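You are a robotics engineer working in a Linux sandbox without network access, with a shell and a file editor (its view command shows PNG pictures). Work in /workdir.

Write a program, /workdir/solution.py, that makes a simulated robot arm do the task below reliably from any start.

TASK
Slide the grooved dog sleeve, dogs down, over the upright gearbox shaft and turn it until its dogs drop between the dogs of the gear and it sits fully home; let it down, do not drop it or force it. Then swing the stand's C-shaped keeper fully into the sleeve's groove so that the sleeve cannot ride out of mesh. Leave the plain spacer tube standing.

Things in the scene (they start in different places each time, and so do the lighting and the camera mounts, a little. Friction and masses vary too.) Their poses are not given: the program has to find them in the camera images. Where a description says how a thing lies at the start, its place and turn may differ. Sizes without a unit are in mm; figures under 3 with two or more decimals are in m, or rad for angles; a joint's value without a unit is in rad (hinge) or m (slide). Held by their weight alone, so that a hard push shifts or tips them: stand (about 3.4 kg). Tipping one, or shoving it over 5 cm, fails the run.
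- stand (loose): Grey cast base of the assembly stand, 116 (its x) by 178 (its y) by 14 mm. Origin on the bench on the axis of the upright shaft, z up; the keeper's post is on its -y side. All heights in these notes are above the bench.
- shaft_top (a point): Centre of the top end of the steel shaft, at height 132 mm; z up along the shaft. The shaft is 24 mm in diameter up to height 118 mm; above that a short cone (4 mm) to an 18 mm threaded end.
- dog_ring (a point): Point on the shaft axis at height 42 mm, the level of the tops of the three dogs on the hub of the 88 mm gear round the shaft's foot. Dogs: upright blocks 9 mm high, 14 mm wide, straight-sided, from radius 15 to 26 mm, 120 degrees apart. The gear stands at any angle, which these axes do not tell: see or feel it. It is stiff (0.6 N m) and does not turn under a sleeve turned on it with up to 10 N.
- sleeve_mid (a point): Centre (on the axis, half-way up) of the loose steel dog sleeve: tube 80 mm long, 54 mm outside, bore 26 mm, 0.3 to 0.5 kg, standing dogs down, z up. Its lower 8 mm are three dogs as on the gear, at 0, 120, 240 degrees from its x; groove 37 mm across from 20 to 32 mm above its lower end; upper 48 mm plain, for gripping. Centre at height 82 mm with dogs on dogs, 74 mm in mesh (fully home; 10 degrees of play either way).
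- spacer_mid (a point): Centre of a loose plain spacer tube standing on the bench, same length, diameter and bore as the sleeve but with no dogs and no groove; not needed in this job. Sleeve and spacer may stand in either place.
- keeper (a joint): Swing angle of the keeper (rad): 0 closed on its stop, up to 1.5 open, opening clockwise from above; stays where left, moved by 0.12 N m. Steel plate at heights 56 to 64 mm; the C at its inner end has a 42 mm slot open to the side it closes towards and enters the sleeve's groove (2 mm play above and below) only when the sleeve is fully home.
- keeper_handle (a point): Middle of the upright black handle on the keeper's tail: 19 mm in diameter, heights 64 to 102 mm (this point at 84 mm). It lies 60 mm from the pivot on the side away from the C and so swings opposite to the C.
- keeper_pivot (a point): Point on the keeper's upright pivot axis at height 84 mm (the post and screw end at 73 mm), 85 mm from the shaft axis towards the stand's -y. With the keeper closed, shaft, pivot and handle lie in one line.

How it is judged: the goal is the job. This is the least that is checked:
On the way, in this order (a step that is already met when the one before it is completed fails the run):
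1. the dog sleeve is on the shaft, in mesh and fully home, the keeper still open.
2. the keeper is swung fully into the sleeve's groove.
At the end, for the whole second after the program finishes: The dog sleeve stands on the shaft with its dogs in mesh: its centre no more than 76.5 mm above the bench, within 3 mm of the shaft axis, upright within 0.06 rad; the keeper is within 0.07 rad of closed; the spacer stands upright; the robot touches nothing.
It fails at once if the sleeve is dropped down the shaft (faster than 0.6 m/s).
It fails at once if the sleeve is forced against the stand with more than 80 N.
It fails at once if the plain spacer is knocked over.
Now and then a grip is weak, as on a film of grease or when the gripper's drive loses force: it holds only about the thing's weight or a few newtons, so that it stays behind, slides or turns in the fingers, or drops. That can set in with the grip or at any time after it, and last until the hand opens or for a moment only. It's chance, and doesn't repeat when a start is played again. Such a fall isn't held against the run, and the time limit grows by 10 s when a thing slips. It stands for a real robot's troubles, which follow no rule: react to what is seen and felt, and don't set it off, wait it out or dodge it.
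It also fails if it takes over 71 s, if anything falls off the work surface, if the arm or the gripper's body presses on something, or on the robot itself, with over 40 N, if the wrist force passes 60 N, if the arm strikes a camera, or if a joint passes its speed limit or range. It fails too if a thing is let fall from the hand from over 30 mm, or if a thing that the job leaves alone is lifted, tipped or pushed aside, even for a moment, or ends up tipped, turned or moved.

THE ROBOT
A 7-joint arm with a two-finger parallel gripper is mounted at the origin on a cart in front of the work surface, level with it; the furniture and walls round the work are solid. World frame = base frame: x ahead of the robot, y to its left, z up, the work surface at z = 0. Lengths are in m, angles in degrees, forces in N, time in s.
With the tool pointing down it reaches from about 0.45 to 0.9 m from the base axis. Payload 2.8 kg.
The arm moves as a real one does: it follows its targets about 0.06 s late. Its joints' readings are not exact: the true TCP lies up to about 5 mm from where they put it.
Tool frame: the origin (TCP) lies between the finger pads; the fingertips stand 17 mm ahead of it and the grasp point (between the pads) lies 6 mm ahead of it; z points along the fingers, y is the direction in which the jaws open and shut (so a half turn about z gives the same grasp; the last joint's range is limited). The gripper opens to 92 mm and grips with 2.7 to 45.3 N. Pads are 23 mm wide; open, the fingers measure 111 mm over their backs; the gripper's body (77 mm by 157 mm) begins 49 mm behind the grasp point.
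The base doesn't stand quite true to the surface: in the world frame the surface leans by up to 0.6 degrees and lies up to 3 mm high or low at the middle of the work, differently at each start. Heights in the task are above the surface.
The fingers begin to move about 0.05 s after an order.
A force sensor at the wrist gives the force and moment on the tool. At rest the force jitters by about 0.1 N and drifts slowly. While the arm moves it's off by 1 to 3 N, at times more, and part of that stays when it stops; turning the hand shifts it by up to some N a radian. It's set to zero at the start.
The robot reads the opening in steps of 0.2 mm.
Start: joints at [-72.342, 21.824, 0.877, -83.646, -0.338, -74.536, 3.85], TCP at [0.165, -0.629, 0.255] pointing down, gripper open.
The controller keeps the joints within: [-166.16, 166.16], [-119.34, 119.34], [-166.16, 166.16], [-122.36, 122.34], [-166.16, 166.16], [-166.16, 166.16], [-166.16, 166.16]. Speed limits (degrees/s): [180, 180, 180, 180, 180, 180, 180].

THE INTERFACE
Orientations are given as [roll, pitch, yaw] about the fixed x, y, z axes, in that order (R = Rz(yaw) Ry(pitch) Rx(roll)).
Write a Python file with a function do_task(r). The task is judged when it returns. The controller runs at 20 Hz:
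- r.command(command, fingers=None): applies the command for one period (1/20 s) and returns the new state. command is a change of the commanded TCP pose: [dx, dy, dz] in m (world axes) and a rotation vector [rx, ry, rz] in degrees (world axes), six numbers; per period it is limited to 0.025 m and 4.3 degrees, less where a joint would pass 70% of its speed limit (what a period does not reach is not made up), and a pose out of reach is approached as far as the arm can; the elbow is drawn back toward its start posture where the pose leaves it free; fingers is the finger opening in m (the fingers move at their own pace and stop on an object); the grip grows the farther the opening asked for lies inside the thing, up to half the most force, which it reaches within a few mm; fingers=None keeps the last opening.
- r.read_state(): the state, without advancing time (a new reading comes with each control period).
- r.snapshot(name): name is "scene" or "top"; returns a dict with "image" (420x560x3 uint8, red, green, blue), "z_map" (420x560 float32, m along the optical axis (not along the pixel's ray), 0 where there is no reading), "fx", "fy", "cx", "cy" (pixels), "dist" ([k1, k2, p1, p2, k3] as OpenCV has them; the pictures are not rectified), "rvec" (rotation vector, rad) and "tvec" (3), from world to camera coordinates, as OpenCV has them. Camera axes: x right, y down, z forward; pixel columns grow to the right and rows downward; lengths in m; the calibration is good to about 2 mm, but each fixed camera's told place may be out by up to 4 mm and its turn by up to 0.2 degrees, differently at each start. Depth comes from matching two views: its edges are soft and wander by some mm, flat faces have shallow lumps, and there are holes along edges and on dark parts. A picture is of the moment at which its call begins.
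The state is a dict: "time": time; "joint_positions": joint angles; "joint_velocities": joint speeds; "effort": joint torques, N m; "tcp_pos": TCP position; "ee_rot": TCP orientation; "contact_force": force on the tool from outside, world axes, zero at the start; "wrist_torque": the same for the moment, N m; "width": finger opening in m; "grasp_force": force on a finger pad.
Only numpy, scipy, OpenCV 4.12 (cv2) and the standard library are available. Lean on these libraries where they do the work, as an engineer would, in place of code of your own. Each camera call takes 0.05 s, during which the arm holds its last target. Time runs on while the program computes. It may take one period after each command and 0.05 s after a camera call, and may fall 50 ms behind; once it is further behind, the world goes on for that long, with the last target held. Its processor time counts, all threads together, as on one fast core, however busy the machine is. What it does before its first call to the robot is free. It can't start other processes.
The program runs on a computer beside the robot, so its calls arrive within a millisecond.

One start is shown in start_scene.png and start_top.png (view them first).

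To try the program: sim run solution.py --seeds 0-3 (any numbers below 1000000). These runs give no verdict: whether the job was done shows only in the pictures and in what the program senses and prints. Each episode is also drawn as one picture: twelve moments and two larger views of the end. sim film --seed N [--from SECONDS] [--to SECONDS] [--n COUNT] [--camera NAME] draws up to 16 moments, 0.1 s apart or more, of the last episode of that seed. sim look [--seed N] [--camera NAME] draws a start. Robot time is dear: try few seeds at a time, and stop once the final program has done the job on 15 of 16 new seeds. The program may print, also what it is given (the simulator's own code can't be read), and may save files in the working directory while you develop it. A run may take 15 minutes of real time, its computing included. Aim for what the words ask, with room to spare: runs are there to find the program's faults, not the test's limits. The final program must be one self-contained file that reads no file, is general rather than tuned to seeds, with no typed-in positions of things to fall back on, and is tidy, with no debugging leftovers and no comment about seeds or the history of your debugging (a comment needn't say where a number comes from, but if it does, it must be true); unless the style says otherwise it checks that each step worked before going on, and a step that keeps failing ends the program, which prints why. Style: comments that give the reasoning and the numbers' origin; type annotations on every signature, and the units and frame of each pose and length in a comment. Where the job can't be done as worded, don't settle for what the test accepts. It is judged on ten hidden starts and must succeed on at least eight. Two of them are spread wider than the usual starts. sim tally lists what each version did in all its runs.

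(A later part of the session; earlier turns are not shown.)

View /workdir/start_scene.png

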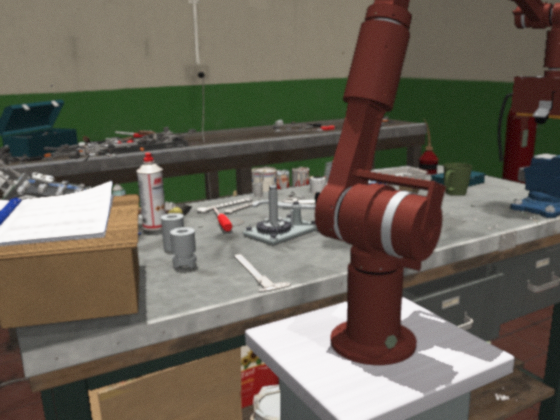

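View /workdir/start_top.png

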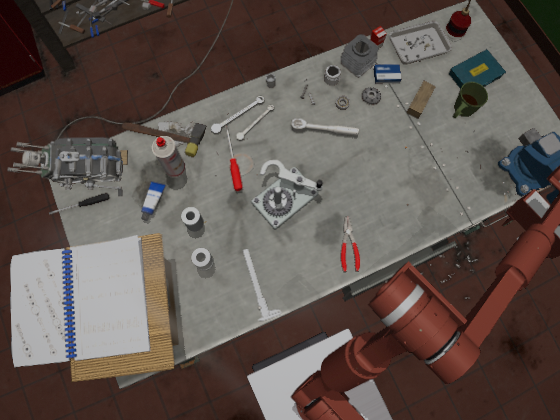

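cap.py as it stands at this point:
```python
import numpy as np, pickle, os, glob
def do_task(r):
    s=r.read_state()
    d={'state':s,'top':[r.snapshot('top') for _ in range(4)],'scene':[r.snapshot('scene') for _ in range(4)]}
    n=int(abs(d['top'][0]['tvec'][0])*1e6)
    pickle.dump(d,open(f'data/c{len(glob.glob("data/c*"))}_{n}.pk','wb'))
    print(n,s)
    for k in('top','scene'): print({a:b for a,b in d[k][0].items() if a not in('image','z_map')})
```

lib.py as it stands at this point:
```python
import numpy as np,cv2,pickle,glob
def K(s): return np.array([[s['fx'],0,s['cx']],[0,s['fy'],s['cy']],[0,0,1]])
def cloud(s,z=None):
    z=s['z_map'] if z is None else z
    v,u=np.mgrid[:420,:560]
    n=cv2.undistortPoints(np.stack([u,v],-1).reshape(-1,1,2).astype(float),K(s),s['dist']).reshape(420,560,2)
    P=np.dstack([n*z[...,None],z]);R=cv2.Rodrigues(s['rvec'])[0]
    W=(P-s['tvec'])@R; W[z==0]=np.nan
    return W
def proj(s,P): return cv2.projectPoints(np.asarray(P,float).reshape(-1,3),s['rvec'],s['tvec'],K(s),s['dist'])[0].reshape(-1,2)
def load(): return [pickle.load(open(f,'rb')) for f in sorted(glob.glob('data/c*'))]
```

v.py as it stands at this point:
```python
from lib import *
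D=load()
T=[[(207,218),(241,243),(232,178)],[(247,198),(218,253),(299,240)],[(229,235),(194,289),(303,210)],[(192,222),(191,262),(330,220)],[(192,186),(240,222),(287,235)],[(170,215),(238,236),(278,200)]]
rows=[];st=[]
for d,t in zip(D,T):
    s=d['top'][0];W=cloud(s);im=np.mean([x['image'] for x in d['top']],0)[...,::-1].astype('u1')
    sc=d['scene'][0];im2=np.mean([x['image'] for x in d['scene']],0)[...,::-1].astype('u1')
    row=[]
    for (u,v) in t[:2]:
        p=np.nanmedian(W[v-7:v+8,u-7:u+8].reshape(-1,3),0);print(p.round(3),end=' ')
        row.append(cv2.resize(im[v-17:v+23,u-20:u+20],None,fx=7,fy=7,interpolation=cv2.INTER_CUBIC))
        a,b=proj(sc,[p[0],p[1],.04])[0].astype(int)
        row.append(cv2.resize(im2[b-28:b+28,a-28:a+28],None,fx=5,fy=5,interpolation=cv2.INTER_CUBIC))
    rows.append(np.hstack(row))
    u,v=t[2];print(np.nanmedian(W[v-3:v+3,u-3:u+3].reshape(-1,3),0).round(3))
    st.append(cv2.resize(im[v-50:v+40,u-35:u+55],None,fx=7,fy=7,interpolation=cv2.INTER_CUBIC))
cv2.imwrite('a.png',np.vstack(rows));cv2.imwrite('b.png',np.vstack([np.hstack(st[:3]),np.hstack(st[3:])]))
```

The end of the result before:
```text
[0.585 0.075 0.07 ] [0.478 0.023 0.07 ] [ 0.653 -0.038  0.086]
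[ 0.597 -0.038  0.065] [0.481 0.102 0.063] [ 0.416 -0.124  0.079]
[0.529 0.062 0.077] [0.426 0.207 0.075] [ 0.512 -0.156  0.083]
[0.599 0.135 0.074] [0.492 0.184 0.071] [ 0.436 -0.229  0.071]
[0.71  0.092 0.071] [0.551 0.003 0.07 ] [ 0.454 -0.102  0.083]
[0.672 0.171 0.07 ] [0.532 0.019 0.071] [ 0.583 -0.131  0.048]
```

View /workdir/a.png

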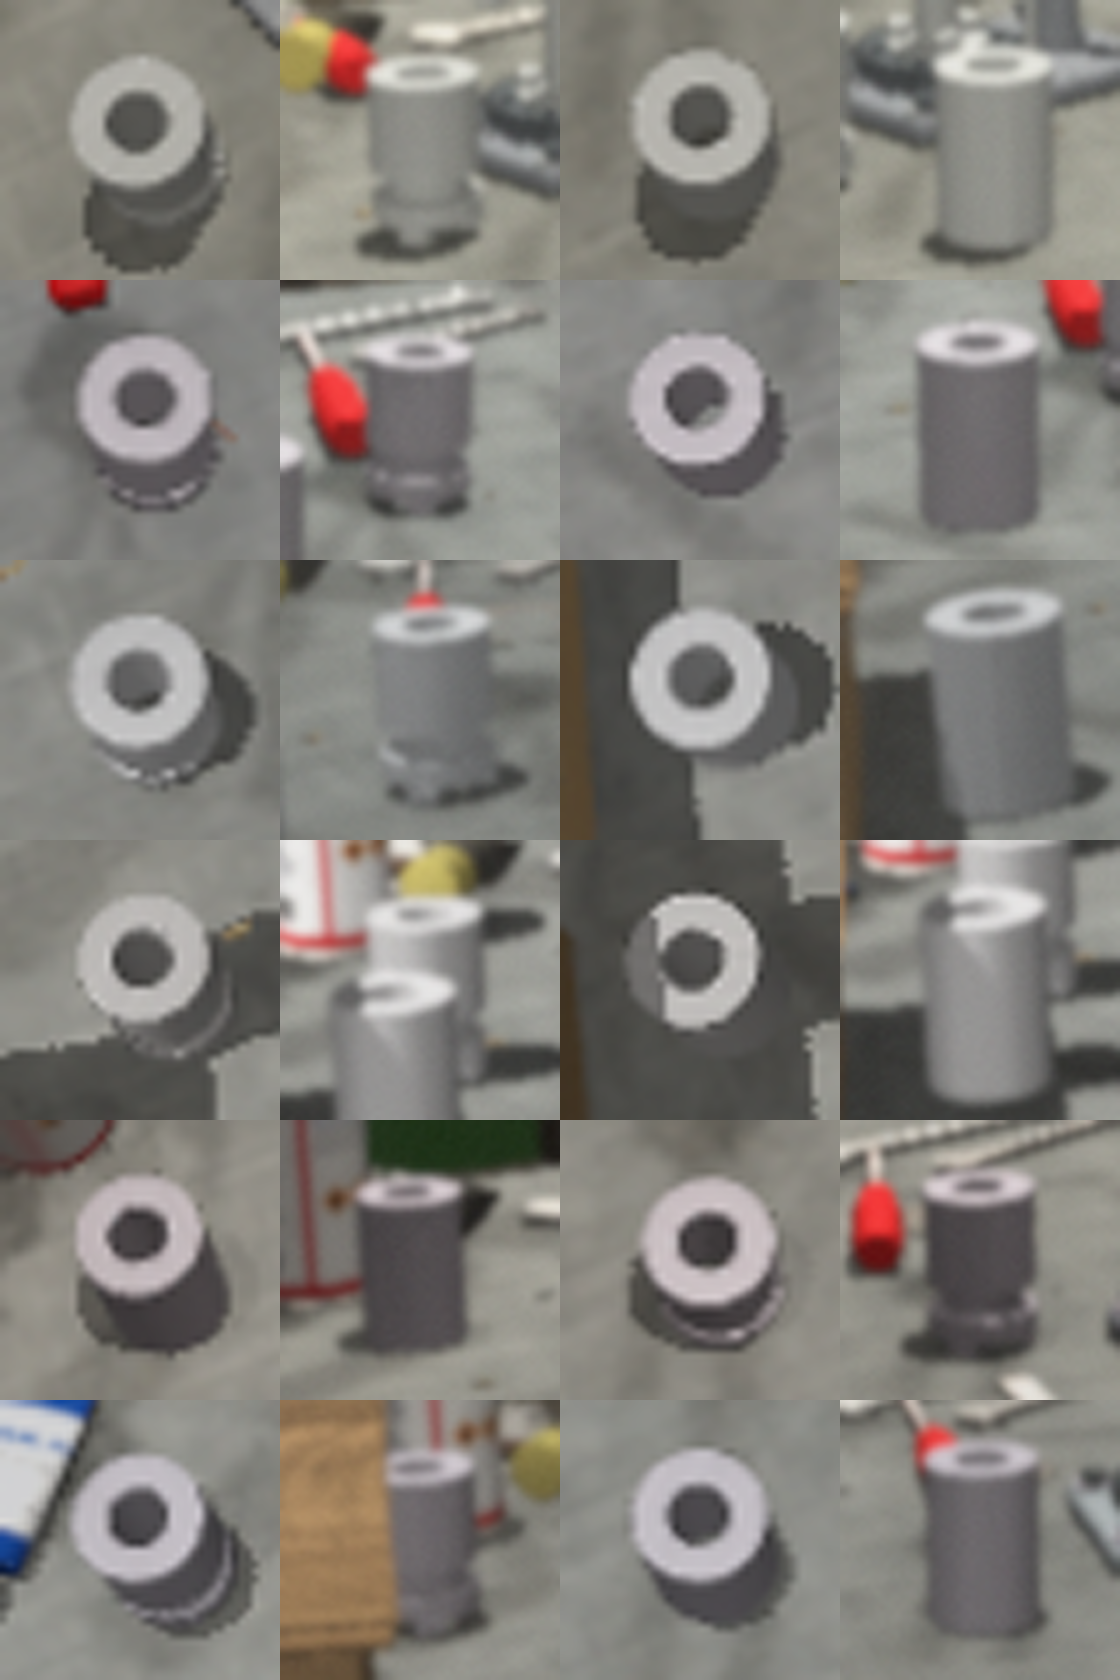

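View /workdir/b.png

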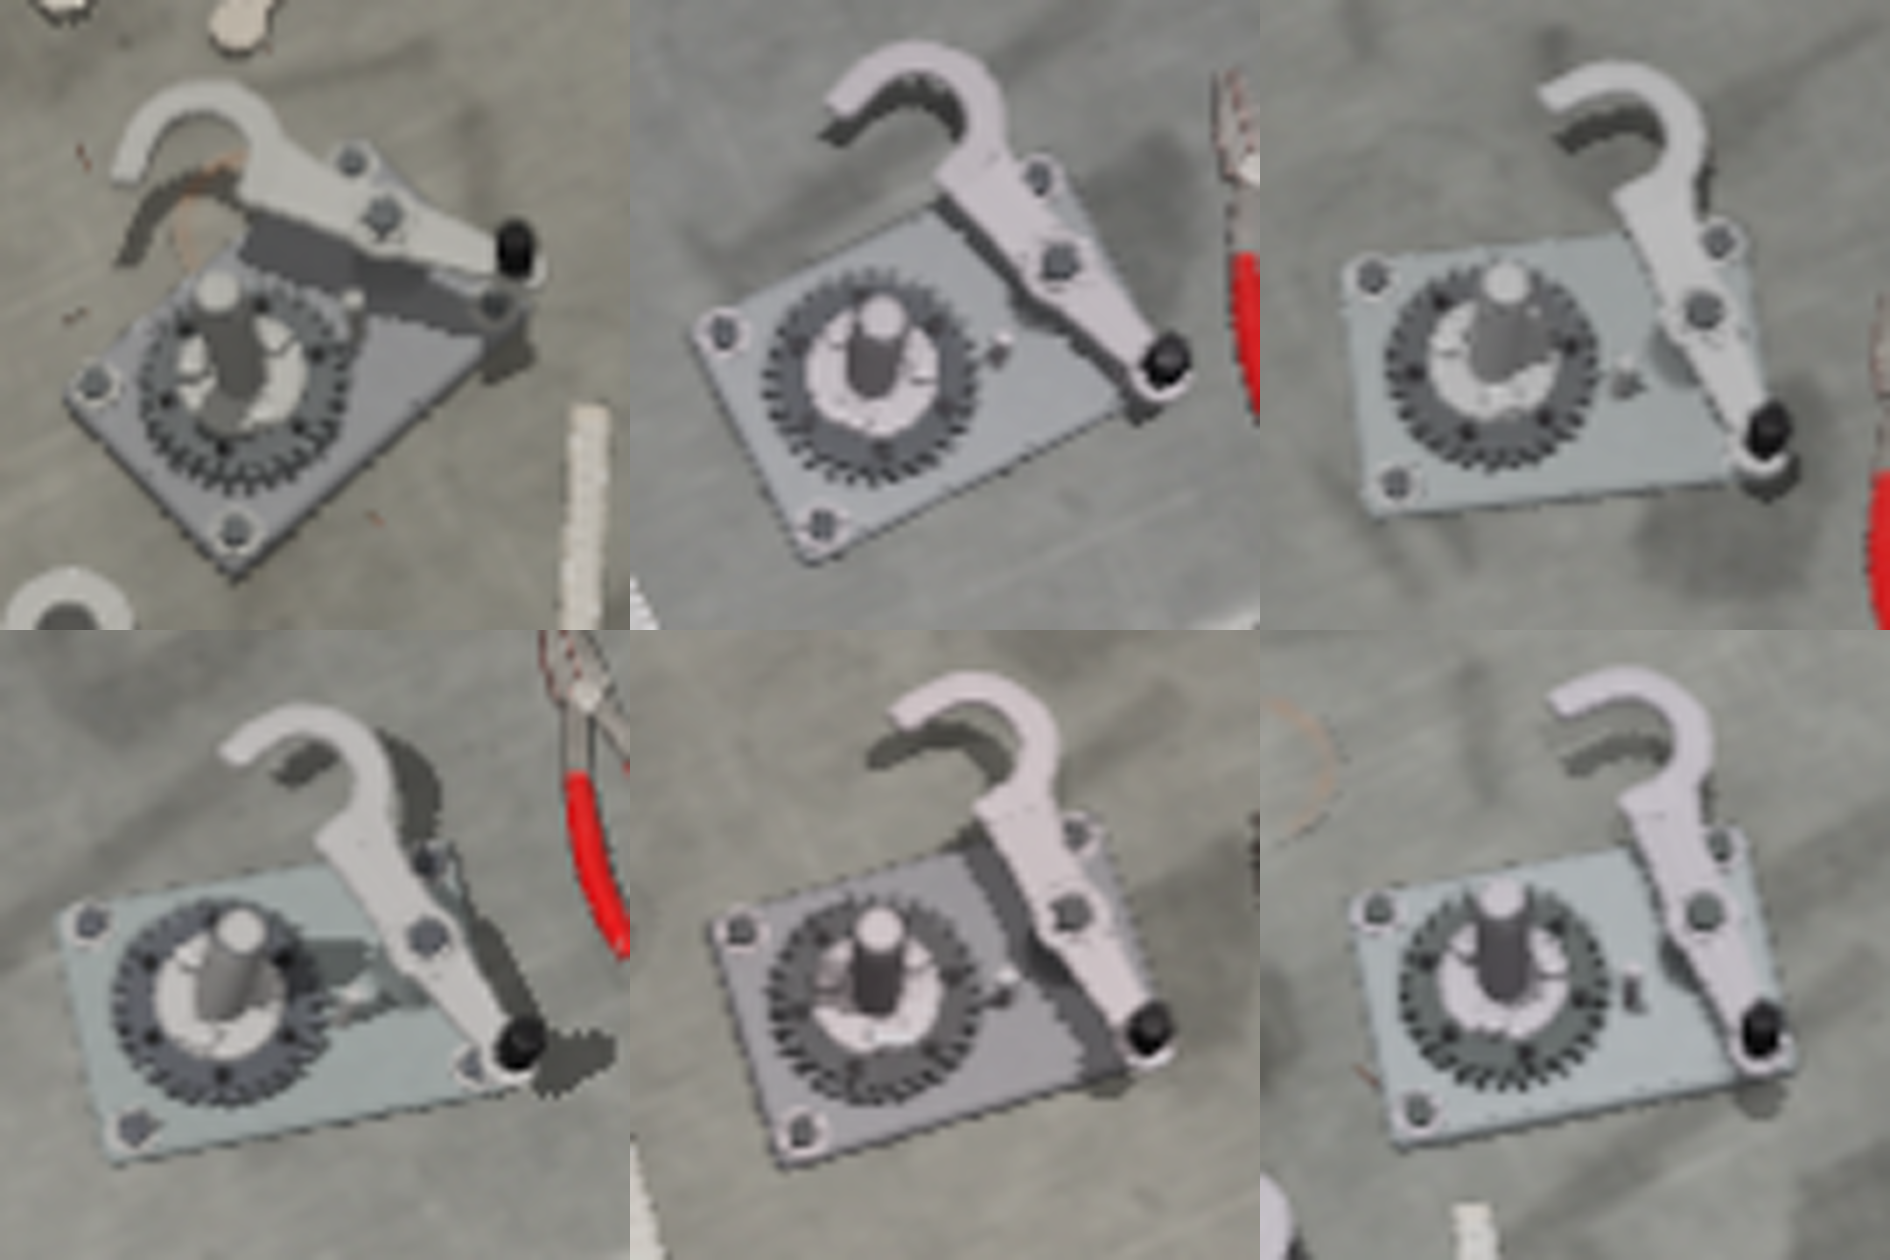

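```bash
cd /workdir; sim run cap.py --seeds 6-35 | grep -c ran; ls data | wc -l
cat > v.py <<'E'
from lib import *
D=load()
cv2.imwrite('a.png',np.vstack([np.hstack([d['top'][0]['image'][90:330,110:430,::-1] for d in D[i:i+6]]) for i in range(0,36,6)]))
s=D[0]['top'][0];W=cloud(s).reshape(-1,3);W=W[np.isfinite(W[:,0])]
H=np.zeros((240,360));i=((1.2-W[:,0])/.005).astype(int);j=((.9-W[:,1])/.005).astype(int);m=(i>=0)&(i<240)&(j>=0)&(j<360)
np.maximum.at(H,(i[m],j[m]),W[m,2]+.02)
h=cv2.resize(cv2.applyColorMap(np.clip(H/.32*255,0,255).astype('u1'),cv2.COLORMAP_TURBO),None,fx=4,fy=4,interpolation=0)
for k in range(0,1440,80): cv2.line(h,(k,0),(k,960),(255,255,255));cv2.putText(h,'%.1f'%(.9-k/800),(k,12),0,.4,(255,255,255))
for k in range(0,960,80): cv2.line(h,(0,k),(1440,k),(255,255,255));cv2.putText(h,'%.1f'%(1.2-k/800),(0,k),0,.4,(255,255,255))
cv2.imwrite('b.png',h)
E
python3 v.py
```

View /workdir/a.png

View /workdir/b.png

```text
30
36
```

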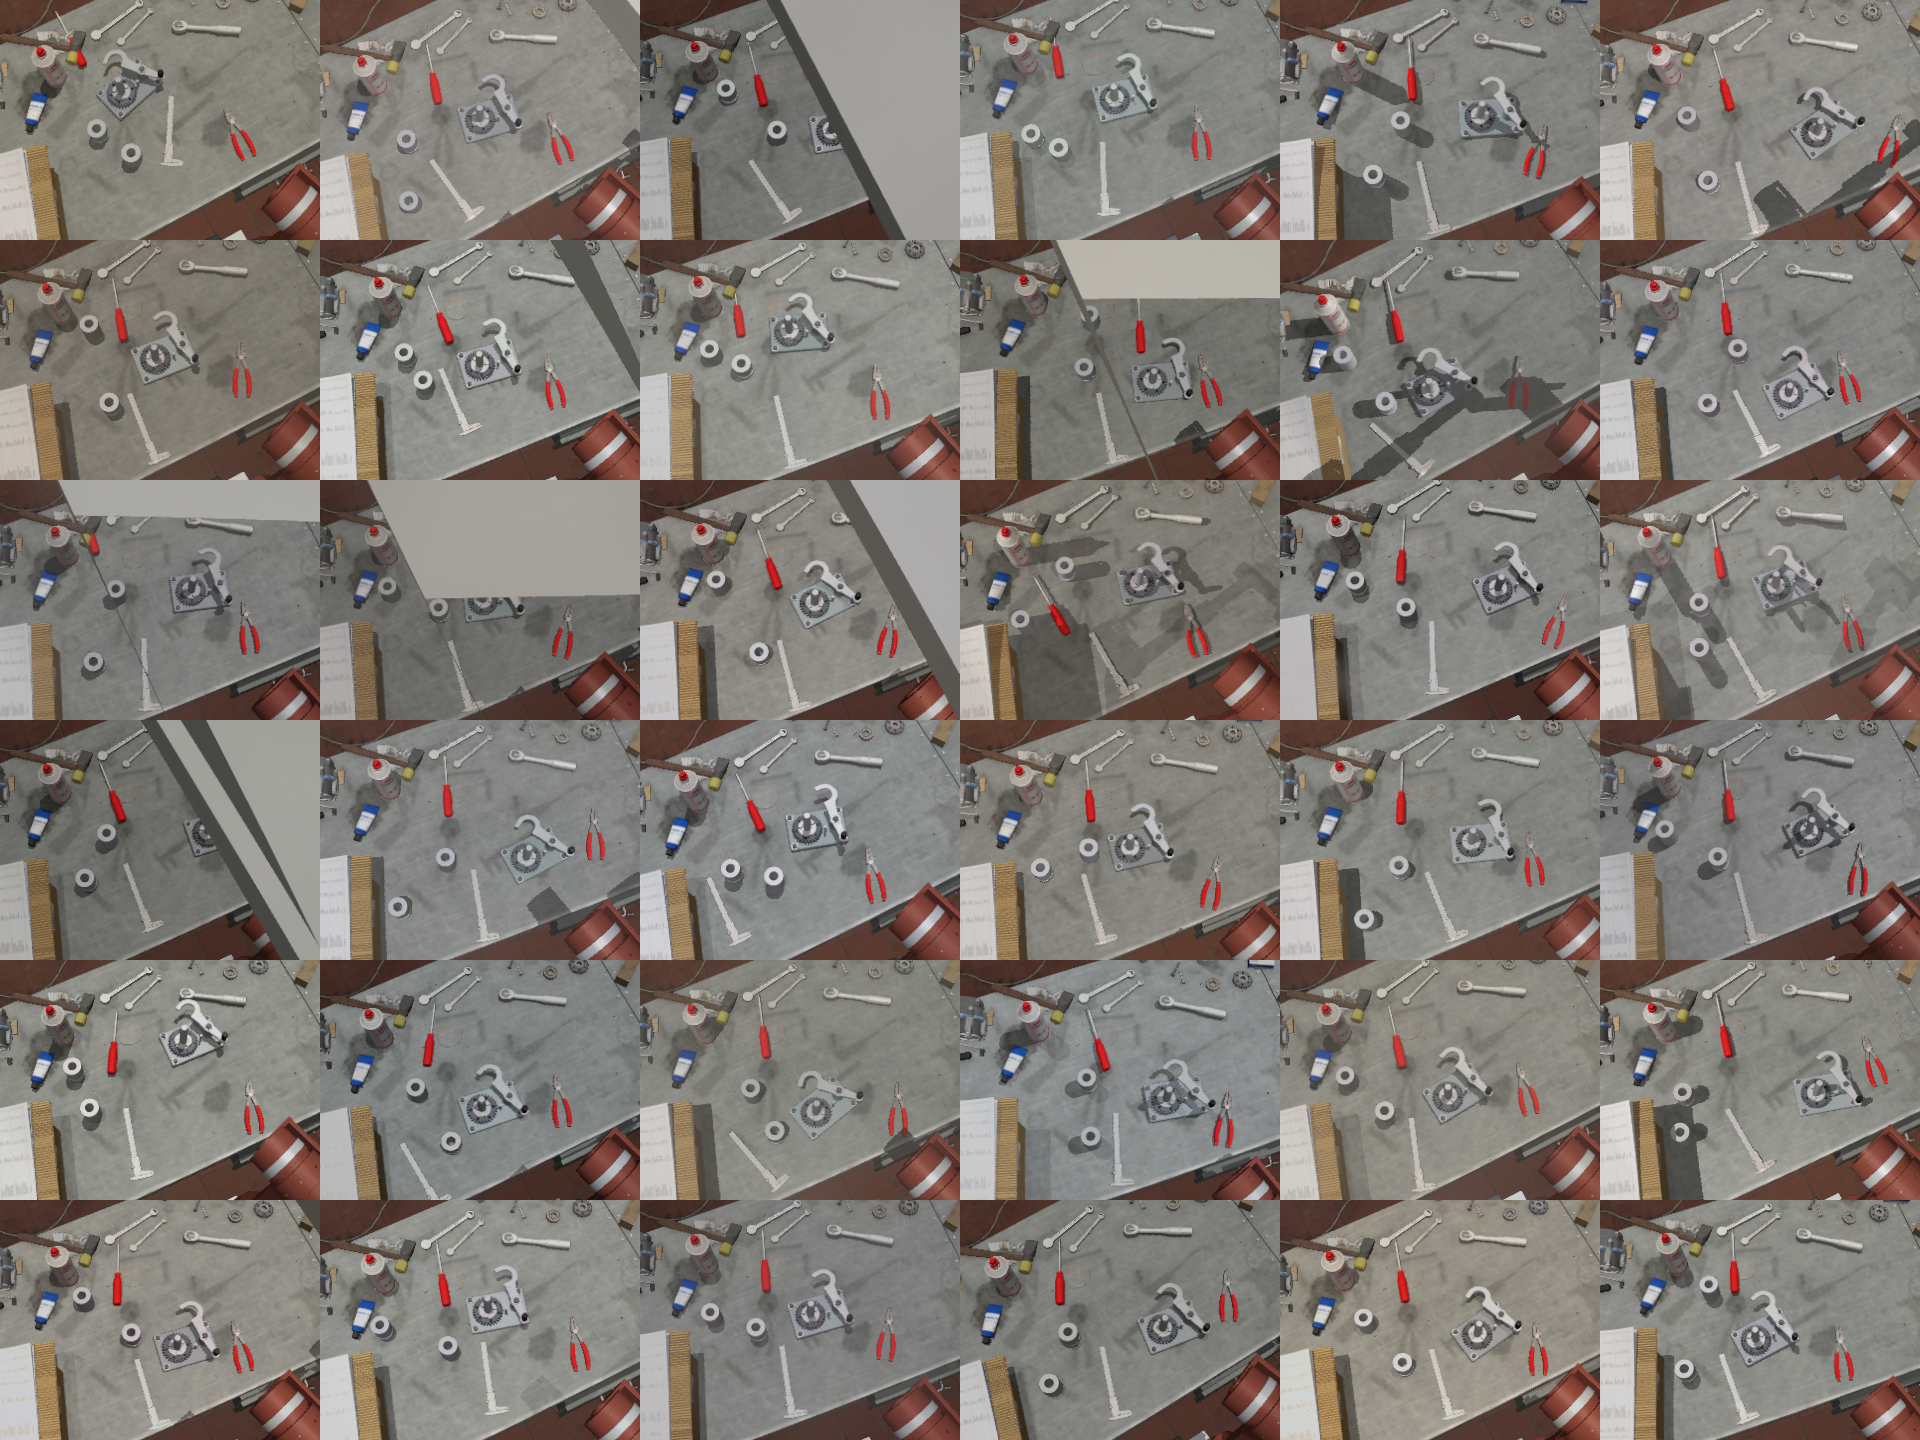

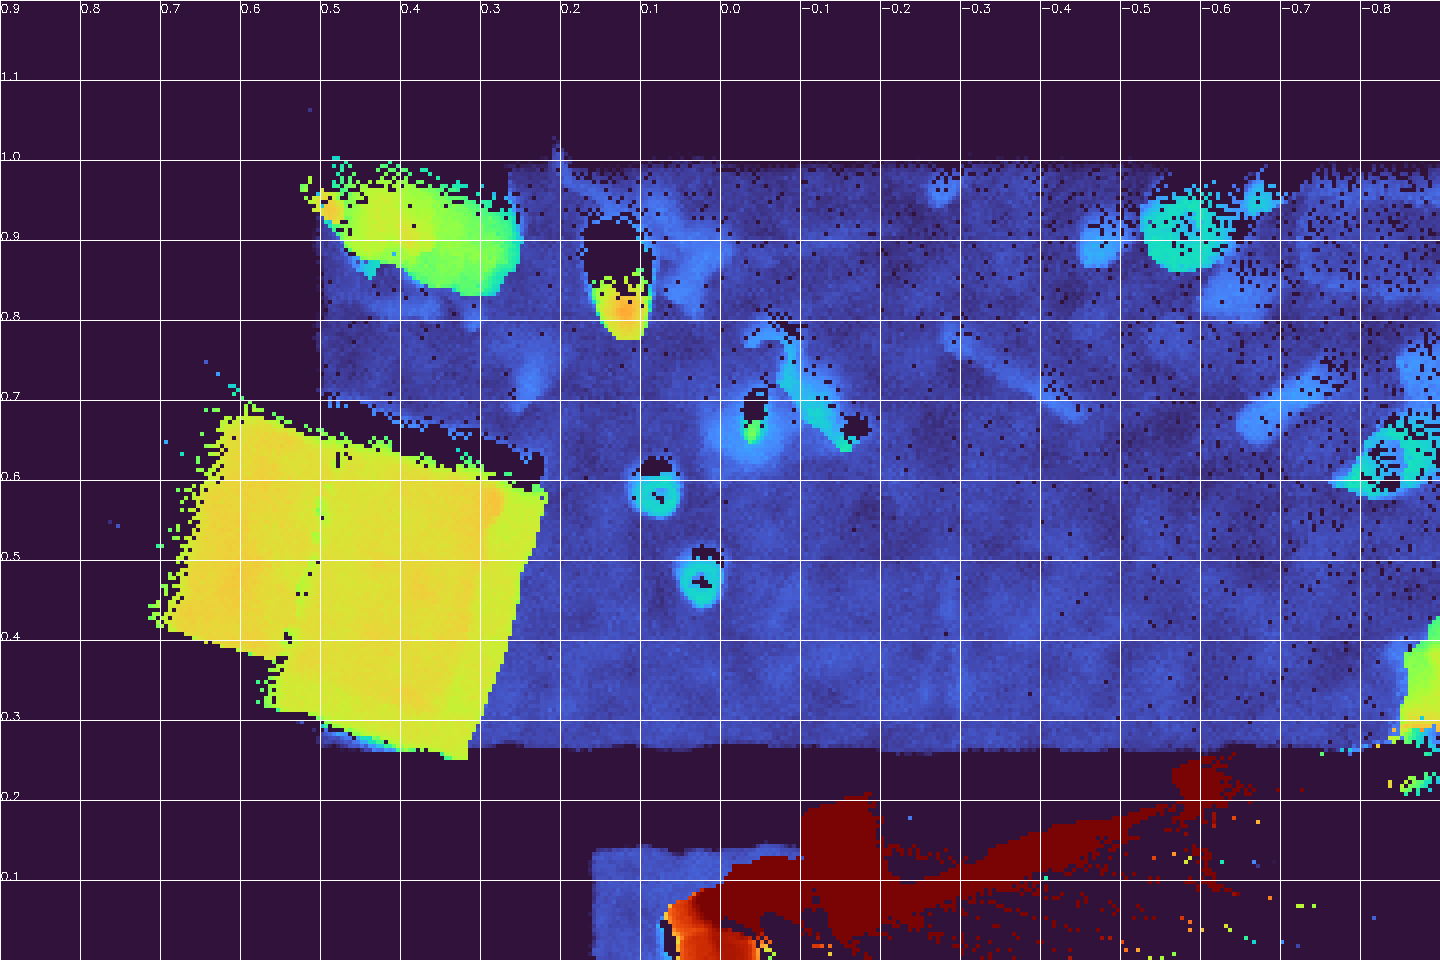

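```bash
cd /workdir; cat > v.py <<'E'
from lib import *
D=load();F=sorted(glob.glob('data/c*'))
rows=[]
for i in(2,13,18,9):
    d=D[i];print(F[i]);s=d['top'][0]
    print(-cv2.Rodrigues(s['rvec'])[0].T@s['tvec'],[np.abs(x['image'].astype(int)-s['image']).mean() for x in d['top']], s['z_map'][50,400],s['z_map'][150,450])
    z=cv2.applyColorMap(np.clip(s['z_map']/1.6*255,0,255).astype('u1'),cv2.COLORMAP_TURBO)
    rows.append(np.hstack([s['image'][...,::-1],z,d['scene'][0]['image'][...,::-1]]))
cv2.imwrite('a.png',np.vstack(rows))
E
python3 v.py; ls -t data | tac | tr '\n' ' '; ls pics
```

View /workdir/a.png

```text
data/c11_93408.pk
[0.14708832 0.05418181 1.38294128] [np.float64(0.0), np.float64(0.44377692743764174), np.float64(0.44255810657596373), np.float64(0.44239370748299317)] 0.0 0.0
data/c21_111908.pk
[0.14672706 0.03822244 1.38024539] [np.float64(0.0), np.float64(0.45691468253968254), np.float64(0.4590873015873016), np.float64(0.4546683673469388)] 0.0 0.0
data/c26_100620.pk
[0.1528206  0.04294617 1.39086744] [np.float64(0.0), np.float64(0.436530612244898), np.float64(0.43857142857142856), np.float64(0.4382638888888889)] 0.0 0.050231
data/c18_95375.pk
[0.13302254 0.04149231 1.37833191] [np.float64(0.0), np.float64(0.45266298185941045), np.float64(0.4481760204081633), np.float64(0.45053854875283444)] 0.0 0.0
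c0_140889.pk c1_116396.pk c2_127074.pk c3_125516.pk c4_117919.pk c5_136396.pk c6_80677.pk c7_158887.pk c8_133696.pk c9_89216.pk c10_139277.pk c11_93408.pk c12_112097.pk c13_98369.pk c14_111478.pk c15_140410.pk c16_100027.pk c17_94741.pk c18_95375.pk c19_145932.pk c20_100216.pk c21_111908.pk c22_107329.pk c23_110296.pk c24_117340.pk c25_118796.pk c26_100620.pk c27_87632.pk c28_121537.pk c29_108868.pk c30_96346.pk c31_121461.pk c32_132951.pk c33_118116.pk c34_90893.pk c35_129226.pk
```

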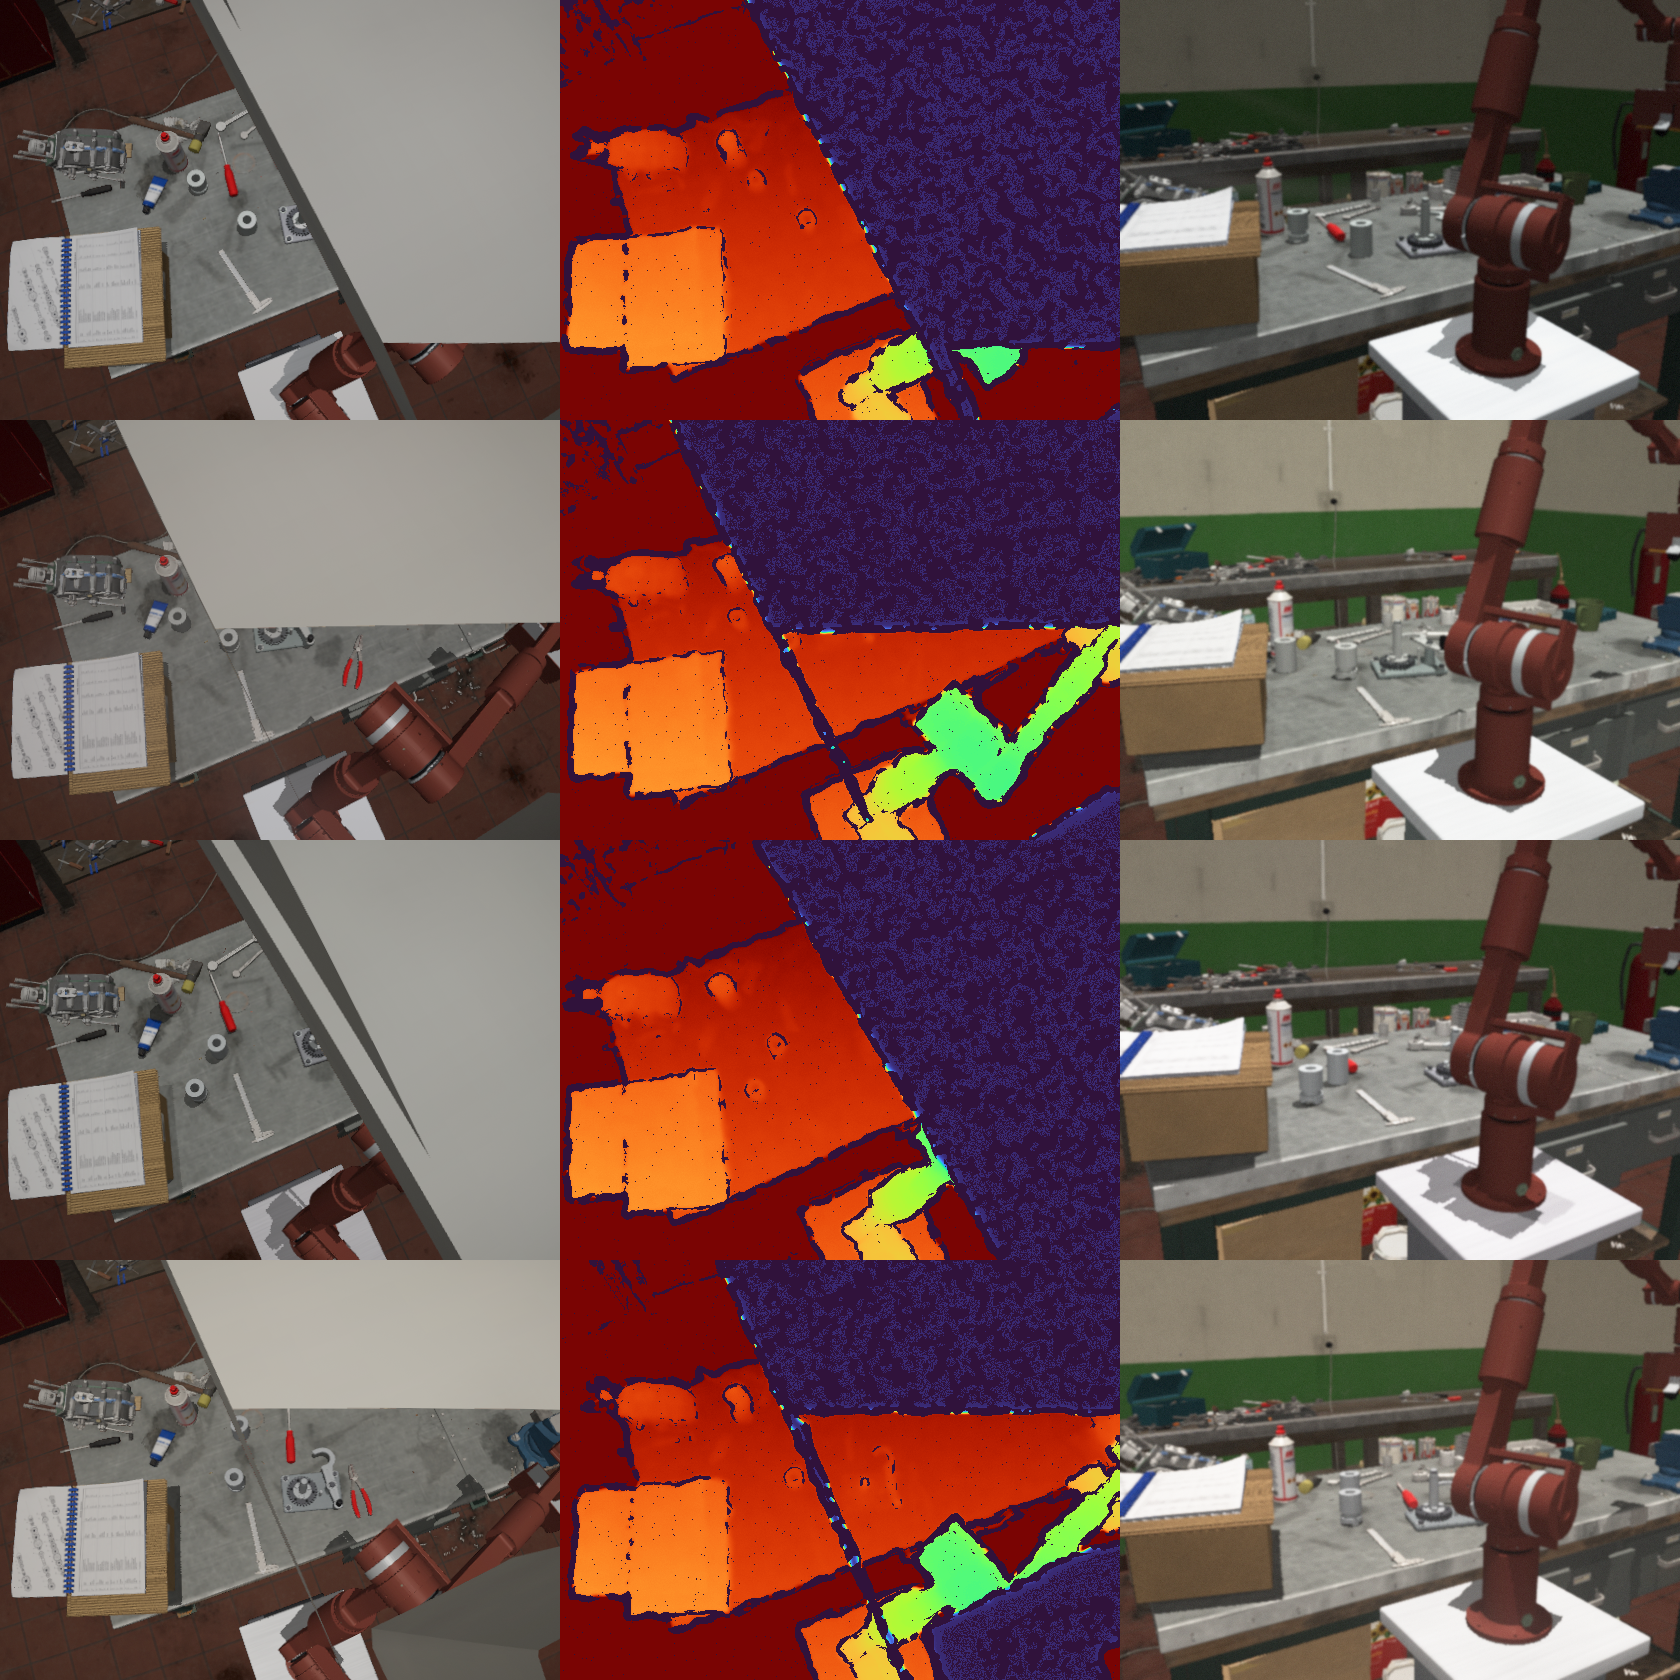

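```bash
cd /workdir; cat > p1.py <<'E'
from lib import *
from scipy import ndimage as ni, optimize as op
import warnings;warnings.simplefilter('ignore')
class View:
    def __init__(s,shots):
        s.s=shots[0]; s.rgb=np.mean([x['image'] for x in shots],0).astype('f4');s.lum=np.log(s.rgb.mean(2)+5)
        Z=np.array([x['z_map'] for x in shots]);n=(Z>0).sum(0);z=np.where(n>=2,Z.sum(0)/np.maximum(n,1),0)
        W=cloud(s.s,z);r=np.hypot(W[...,0],W[...,1]);m=(r>.35)&(r<.9)&(W[...,0]>.3)&(abs(W[...,2])<.025)&(abs(W[...,1])<.5)
        P=W[m];A=np.c_[P[:,:2],np.ones(len(P))];k=np.ones(len(P),bool)
        for t in(.012,.008,.006,.006,.006):
            c=np.linalg.lstsq(A[k],P[k,2],rcond=None)[0];k=abs(A@c-P[:,2])<t
        s.c=c;s.h=(W[...,2]-W[...,0]*c[0]-W[...,1]*c[1]-c[2]).astype('f4');s.W=W
    def px(s,P):
        P=np.array(P,float);sh=P.shape[:-1];P=P.reshape(-1,3);P[:,2]+=P[:,:2]@s.c[:2]+s.c[2]
        return proj(s.s,P).reshape(*sh,2)
    def at(s,im,P,o=1):
        p=s.px(P);return ni.map_coordinates(im,[p[...,1],p[...,0]],order=o,mode='nearest')
def circ(r,z,n=32):
    a=np.arange(n)*2*np.pi/n;return np.c_[r*np.cos(a),r*np.sin(a),np.full(n,z)]
def edge(v,C,edges):
    C=np.c_[C,np.zeros(len(C))][:,None]
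    return np.mean([np.tanh((v.at(v.lum,C+circ(r-.002,z))-v.at(v.lum,C+circ(r+.002,z)))*sg/.3).mean(1) for r,z,sg in edges],0)
def grid(c,R,st):
    g=np.arange(-R,R+1e-9,st);return np.stack(np.meshgrid(g,g),-1).reshape(-1,2)+c
def fit(v,c,edges,R):
    for R,st in((R,.0015),(.0015,.0003)):
        G=grid(c,R,st);sc=edge(v,G,edges);c=G[sc.argmax()]
    return c,sc.max()
if __name__=='__main__':
  D=load();out=[]
  for i,d in enumerate(D):
    v=View(d['top']);v2=View(d['scene'])
    g=np.stack(np.meshgrid(np.arange(.33,.8,.004),np.arange(-.4,.3,.004),indexing='ij'),-1)
    def sl(z): return v.at(v.h,np.dstack([g,np.full(g.shape[:2],z)]),0)
    def ring(a,b):
        y,x=np.mgrid[-15:16,-15:16]*.004;r=np.hypot(x,y);k=((r>=a)&(r<=b)).astype('f4');return k/k.sum()
    h=sl(.08);T=cv2.filter2D(np.nan_to_num(np.exp(-((h-.075)/.015)**2)),-1,ring(.012,.024))-cv2.filter2D((h>.04).astype('f4'),-1,ring(.042,.052))
    res=[]
    for k in range(2):
        j=np.unravel_index(T.argmax(),T.shape);c,sc=fit(v,g[j],[(.027,.08,1),(.013,.08,-1)],.009);res.append(c);print('%.2f %.2f'%(T[j],sc),(c-g[j]).round(3),end=' | ');T[np.linalg.norm(g-c,axis=2)<.06]=-1
    h=sl(.125);S=cv2.filter2D(np.nan_to_num(np.exp(-((h-.125)/.025)**2)),-1,ring(0,.009))-cv2.filter2D((h>.09).astype('f4'),-1,ring(.03,.05))+cv2.filter2D(np.nan_to_num(np.exp(-((sl(.03)-.03)/.01)**2)),-1,ring(.03,.042))
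    j=np.unravel_index(S.argmax(),S.shape);c,sc=fit(v,g[j],[(.009,.132,1),(.026,.036,1)],.012);print('S %.2f %.2f'%(S[j],sc),(c-g[j]).round(3),end=' ')
    G=c+circ(.085,0,180)[:,:2];p,sp=fit(v,G[edge(v,G,[(.0065,.072,-1)]).argmax()],[(.0065,.072,-1)],.003)
    G=p+circ(.06,0,180)[:,:2];q=G[v.at(v.lum,np.c_[G,np.full(180,.095)][:,None]+circ(.005,0,8)).mean(1).argmin()]
    a=np.arctan2(*(p-c)[::-1]);b=np.arctan2(*(q-p)[::-1])
    print(i,c.round(3),'%.4f %.2f yaw %.0f th %.2f'%(np.linalg.norm(p-c),sp,np.degrees(a)+90,(a-b+np.pi)%(2*np.pi)-np.pi),(v.c*1000).round(1),(v2.c*1000).round(1))
    out.append((res,c,p,q))
  pickle.dump(out,open('gt.pk','wb'))
E
time python3 p1.py
```

```text
0.81 0.83 [0.003 0.002] | 0.68 0.87 [ 0.003 -0.001] | S 1.23 0.63 [0.005 0.004] 0 [ 0.663 -0.036] 0.0832 0.69 yaw 15 th 1.17 [-9.6  0.1  6.8] [-5.9  2.3  2.1]
0.84 0.77 [0.002 0.001] | 0.73 0.77 [0.006 0.001] | S 1.22 0.59 [-0.     0.002] 1 [ 0.558 -0.118] 0.0834 0.69 yaw -13 th 1.31 [-5.4  6.  -0.6] [-4.4  5.7  3.8]
0.81 0.93 [ 0.005 -0.002] | 0.70 0.94 [0.    0.001] | S 0.93 0.29 [0.005 0.004] 2 [0.803 0.113] 0.0843 0.58 yaw 104 th -0.39 [ 9.9 -8.1 -9.1] [ 9.4 -6.4 -3.1]
0.81 0.86 [0.002 0.003] | 0.65 0.86 [0.006 0.   ] | S 1.19 0.69 [ 0.005 -0.004] 3 [ 0.603 -0.092] 0.0845 0.71 yaw -9 th 1.30 [-4.4  1.8  1.6] [0.1 3.1 2.4]
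0.67 0.84 [ 0.007 -0.001] | 0.66 0.92 [0.002 0.002] | S 1.25 0.68 [0.004 0.002] 4 [ 0.538 -0.198] 0.0862 0.75 yaw -17 th 1.06 [ 2.4 -3.3 -5.9] [ 2.6 -1.7 -7.1]
0.84 0.80 [ 0.003 -0.002] | 0.64 0.87 [ 0.002 -0.002] | S 1.06 0.68 [ 0.001 -0.005] 5 [ 0.471 -0.225] 0.0842 0.78 yaw 12 th 1.26 [ 3.  -5.4 -4.3] [12.   2.5 -6. ]
0.72 0.92 [0.002 0.001] | 0.64 0.89 [ 0.007 -0.003] | S 1.36 0.69 [-0.003 -0.002] 6 [ 0.547 -0.077] 0.0843 0.79 yaw -6 th 1.33 [3.  7.3 3. ] [ 5.   9.2 -3.5]
0.84 0.90 [0.001 0.002] | 0.82 0.91 [ 0.004 -0.002] | S 0.98 0.73 [0.005 0.001] 7 [ 0.531 -0.079] 0.0835 0.85 yaw -6 th 1.39 [ 0.7 -8.7  3. ] [-0.8 -4.9 -0.1]
0.83 0.87 [0.005 0.002] | 0.82 0.88 [0.003 0.002] | S 1.22 0.67 [0. 0.] 8 [ 0.65  -0.084] 0.0844 0.76 yaw -17 th 1.00 [ 0.8  9.2 -3.3] [ 5.  13.7 -7.3]
0.77 0.85 [ 0.001 -0.003] | 0.54 0.18 [ 0.01  -0.003] | S 1.35 0.80 [0.004 0.003] 9 [ 0.458 -0.141] 0.0845 0.75 yaw -15 th 1.38 [10.   2.6 -7.1] [ 9.3  3.8 -0.7]
0.87 0.70 [0.004 0.001] | 0.69 0.80 [0.004 0.005] | S 1.42 0.74 [0.004 0.001] 10 [ 0.486 -0.042] 0.0829 0.72 yaw 1 th 1.06 [ 4.7 -8.4 -6.6] [19.1 -5.5 -4.1]
0.83 0.87 [0.003 0.002] | 0.82 0.88 [ 0.003 -0.002] | S 1.26 0.82 [0.002 0.004] 11 [ 0.42  -0.124] 0.0835 0.81 yaw 2 th 1.33 [ 7.3 -0.3 -8.7] [12.3  1.6 -8.5]
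0.81 0.90 [0.002 0.001] | 0.46 0.07 [0.01  0.002] | S 1.09 0.63 [ 0.004 -0.003] 12 [ 0.566 -0.195] 0.0837 0.71 yaw -15 th 1.34 [-5.4 -4.4  7.1] [-4.6  0.8 11. ]
0.72 0.84 [0.006 0.   ] | 0.69 0.15 [0.01  0.001] | S 0.77 0.27 [0.004 0.004] 13 [0.803 0.117] 0.0860 0.46 yaw 104 th -0.21 [ 6.1  6.4 -2.4] [ 2.6  3.1 -3.4]
0.92 0.92 [0.001 0.002] | 0.75 0.92 [0.002 0.002] | S 1.31 0.74 [-0. -0.] 14 [ 0.546 -0.124] 0.0838 0.81 yaw 4 th 1.16 [-1.5 -3.4 -3.6] [-5.9 -0.2 -4.3]
0.88 0.83 [0.001 0.001] | 0.72 0.86 [0.005 0.005] | S 1.21 0.72 [ 0.006 -0.002] 15 [ 0.568 -0.186] 0.0819 0.84 yaw -14 th 1.12 [ 7.3 -6.5  9.9] [ 6.5 -4.4 -3.3]
0.88 0.89 [0.003 0.004] | 0.79 0.91 [0.004 0.001] | S 1.16 0.69 [ 0.003 -0.   ] 16 [ 0.505 -0.244] 0.0841 0.85 yaw 0 th 1.36 [ 1.5  8.5 -2.5] [ 1.4  4.4 -0.8]
0.77 0.88 [0.004 0.004] | 0.76 0.86 [0.006 0.   ] | S 1.21 0.67 [0.006 0.002] 17 [ 0.564 -0.166] 0.0840 0.71 yaw -5 th 1.10 [-9.2 -2.5  3.3] [-5.  -0.2  1.5]
0.78 0.89 [ 0.007 -0.001] | 0.76 0.93 [ 0.004 -0.002] | S 0.75 0.27 [0.004 0.013] 18 [0.803 0.113] 0.0826 0.65 yaw 91 th -0.79 [3.9 1.9 0.8] [13.4  8.6 -9.4]
0.75 0.84 [0.001 0.001] | 0.69 0.86 [ 0.004 -0.007] | S 1.20 0.71 [ 0.002 -0.001] 19 [ 0.456 -0.201] 0.0845 0.77 yaw 7 th 1.20 [ -0.9  -3.8 -12.4] [-1.3  6.3 -8.4]
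0.80 0.92 [0.007 0.006] | 0.72 0.92 [0.002 0.   ] | S 1.18 0.74 [ 0.005 -0.002] 20 [ 0.583 -0.145] 0.0847 0.87 yaw -17 th 1.38 [ 6.2 -0.  -7.3] [ 3.7  8.6 -4.7]
0.84 0.88 [0.006 0.001] | 0.67 0.88 [0.003 0.001] | S 1.27 0.75 [0.001 0.   ] 21 [ 0.539 -0.104] 0.0842 0.82 yaw -9 th 1.28 [ -3.7 -11.3  -2.7] [ 4.  -5.9 -1.7]
0.77 0.84 [0.003 0.004] | 0.70 0.93 [0.004 0.001] | S 1.44 0.62 [ 0.004 -0.003] 22 [ 0.522 -0.159] 0.0844 0.80 yaw -17 th 1.30 [-1.   3.6  9. ] [ 3.  13.6 -2.2]
0.89 0.82 [0.003 0.002] | 0.73 0.84 [ 0.003 -0.003] | S 1.10 0.78 [ 0.002 -0.002] 23 [ 0.512 -0.234] 0.0839 0.85 yaw 3 th 1.24 [  8.1  -6.  -13.2] [11.2 -4.9 -6.3]
0.82 0.91 [ 0.007 -0.003] | 0.71 0.94 [0.    0.002] | S 1.10 0.69 [ 0.007 -0.004] 24 [ 0.641 -0.216] 0.0840 0.87 yaw 229 th -3.02 [ 11.    4.9 -11.2] [ 9.1  1.5 -0.5]
0.87 0.87 [0.    0.005] | 0.79 0.89 [0.002 0.001] | S 1.27 0.80 [0.006 0.007] 25 [ 0.476 -0.061] 0.0839 0.80 yaw -7 th 1.17 [3.7 1.6 4.1] [ 1.9 -3.1 -1.5]
0.78 0.81 [ 0.002 -0.001] | 0.59 0.85 [ 0.002 -0.005] | S 1.25 0.75 [0.003 0.   ] 26 [ 0.445 -0.096] 0.0828 0.71 yaw 15 th 1.03 [-1.2  6.7  9.4] [-0.8 -1.9 -0.1]
0.84 0.86 [0.005 0.   ] | 0.62 0.15 [0.01  0.009] | S 1.32 0.74 [ 0.003 -0.   ] 27 [ 0.481 -0.188] 0.0838 0.60 yaw -10 th 1.05 [-9.  -4.3  3.2] [-8.7 -1.3  2.9]
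0.87 0.88 [0.001 0.002] | 0.85 0.84 [0.008 0.006] | S 1.38 0.79 [0.002 0.004] 28 [ 0.48  -0.096] 0.0838 0.79 yaw 4 th 1.37 [-1.5 -1.6  3.5] [-6.9  0.8 -1.4]
0.89 0.83 [0.001 0.002] | 0.86 0.92 [0.003 0.   ] | S 1.21 0.77 [ 0.005 -0.005] 29 [ 0.443 -0.225] 0.0854 0.78 yaw -15 th 1.20 [ 2.5  8.3 -2.2] [ 5.4 15.  -8. ]
0.89 0.88 [0.001 0.001] | 0.82 0.91 [0.004 0.002] | S 1.13 0.81 [-0.002 -0.003] 30 [ 0.461 -0.107] 0.0829 0.83 yaw -8 th 1.40 [0.6 8.7 1.3] [ 1.2  8.5 -1.2]
0.80 0.88 [ 0.006 -0.001] | 0.78 0.89 [0.002 0.002] | S 1.26 0.64 [0.002 0.003] 31 [ 0.588 -0.133] 0.0849 0.78 yaw -16 th 1.40 [-7.  -2.6  4.1] [-8.1 -4.9  8.1]
0.87 0.91 [ 0.007 -0.001] | 0.83 0.89 [0.001 0.001] | S 1.42 0.70 [-0.001 -0.001] 32 [ 0.545 -0.129] 0.0842 0.81 yaw -5 th 1.35 [-8.2 -0.4  9. ] [-5.4  0.4  7.1]
0.85 0.90 [0.003 0.001] | 0.73 0.91 [ 0.006 -0.003] | S 1.06 0.74 [0.005 0.005] 33 [ 0.459 -0.211] 0.0833 0.75 yaw -10 th 1.25 [ 8.7  8.4 -3.6] [ 2.2 11.9 -2.6]
0.78 0.91 [ 0.004 -0.   ] | 0.74 0.91 [0.007 0.003] | S 1.41 0.78 [ 0.004 -0.001] 34 [ 0.474 -0.181] 0.0846 0.86 yaw 9 th 1.42 [-3.9 -2.  -6.1] [-2.4 -3.3  4.5]
0.82 0.87 [0.003 0.004] | 0.72 0.94 [0.007 0.007] | S 1.35 0.79 [ 0.004 -0.001] 35 [ 0.502 -0.041] 0.0839 0.85 yaw 9 th 1.44 [-6.5 -4.   9.7] [ 1.2  0.  -1.2]

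real	0m7.668s
user	0m7.425s
sys	0m0.603s
```

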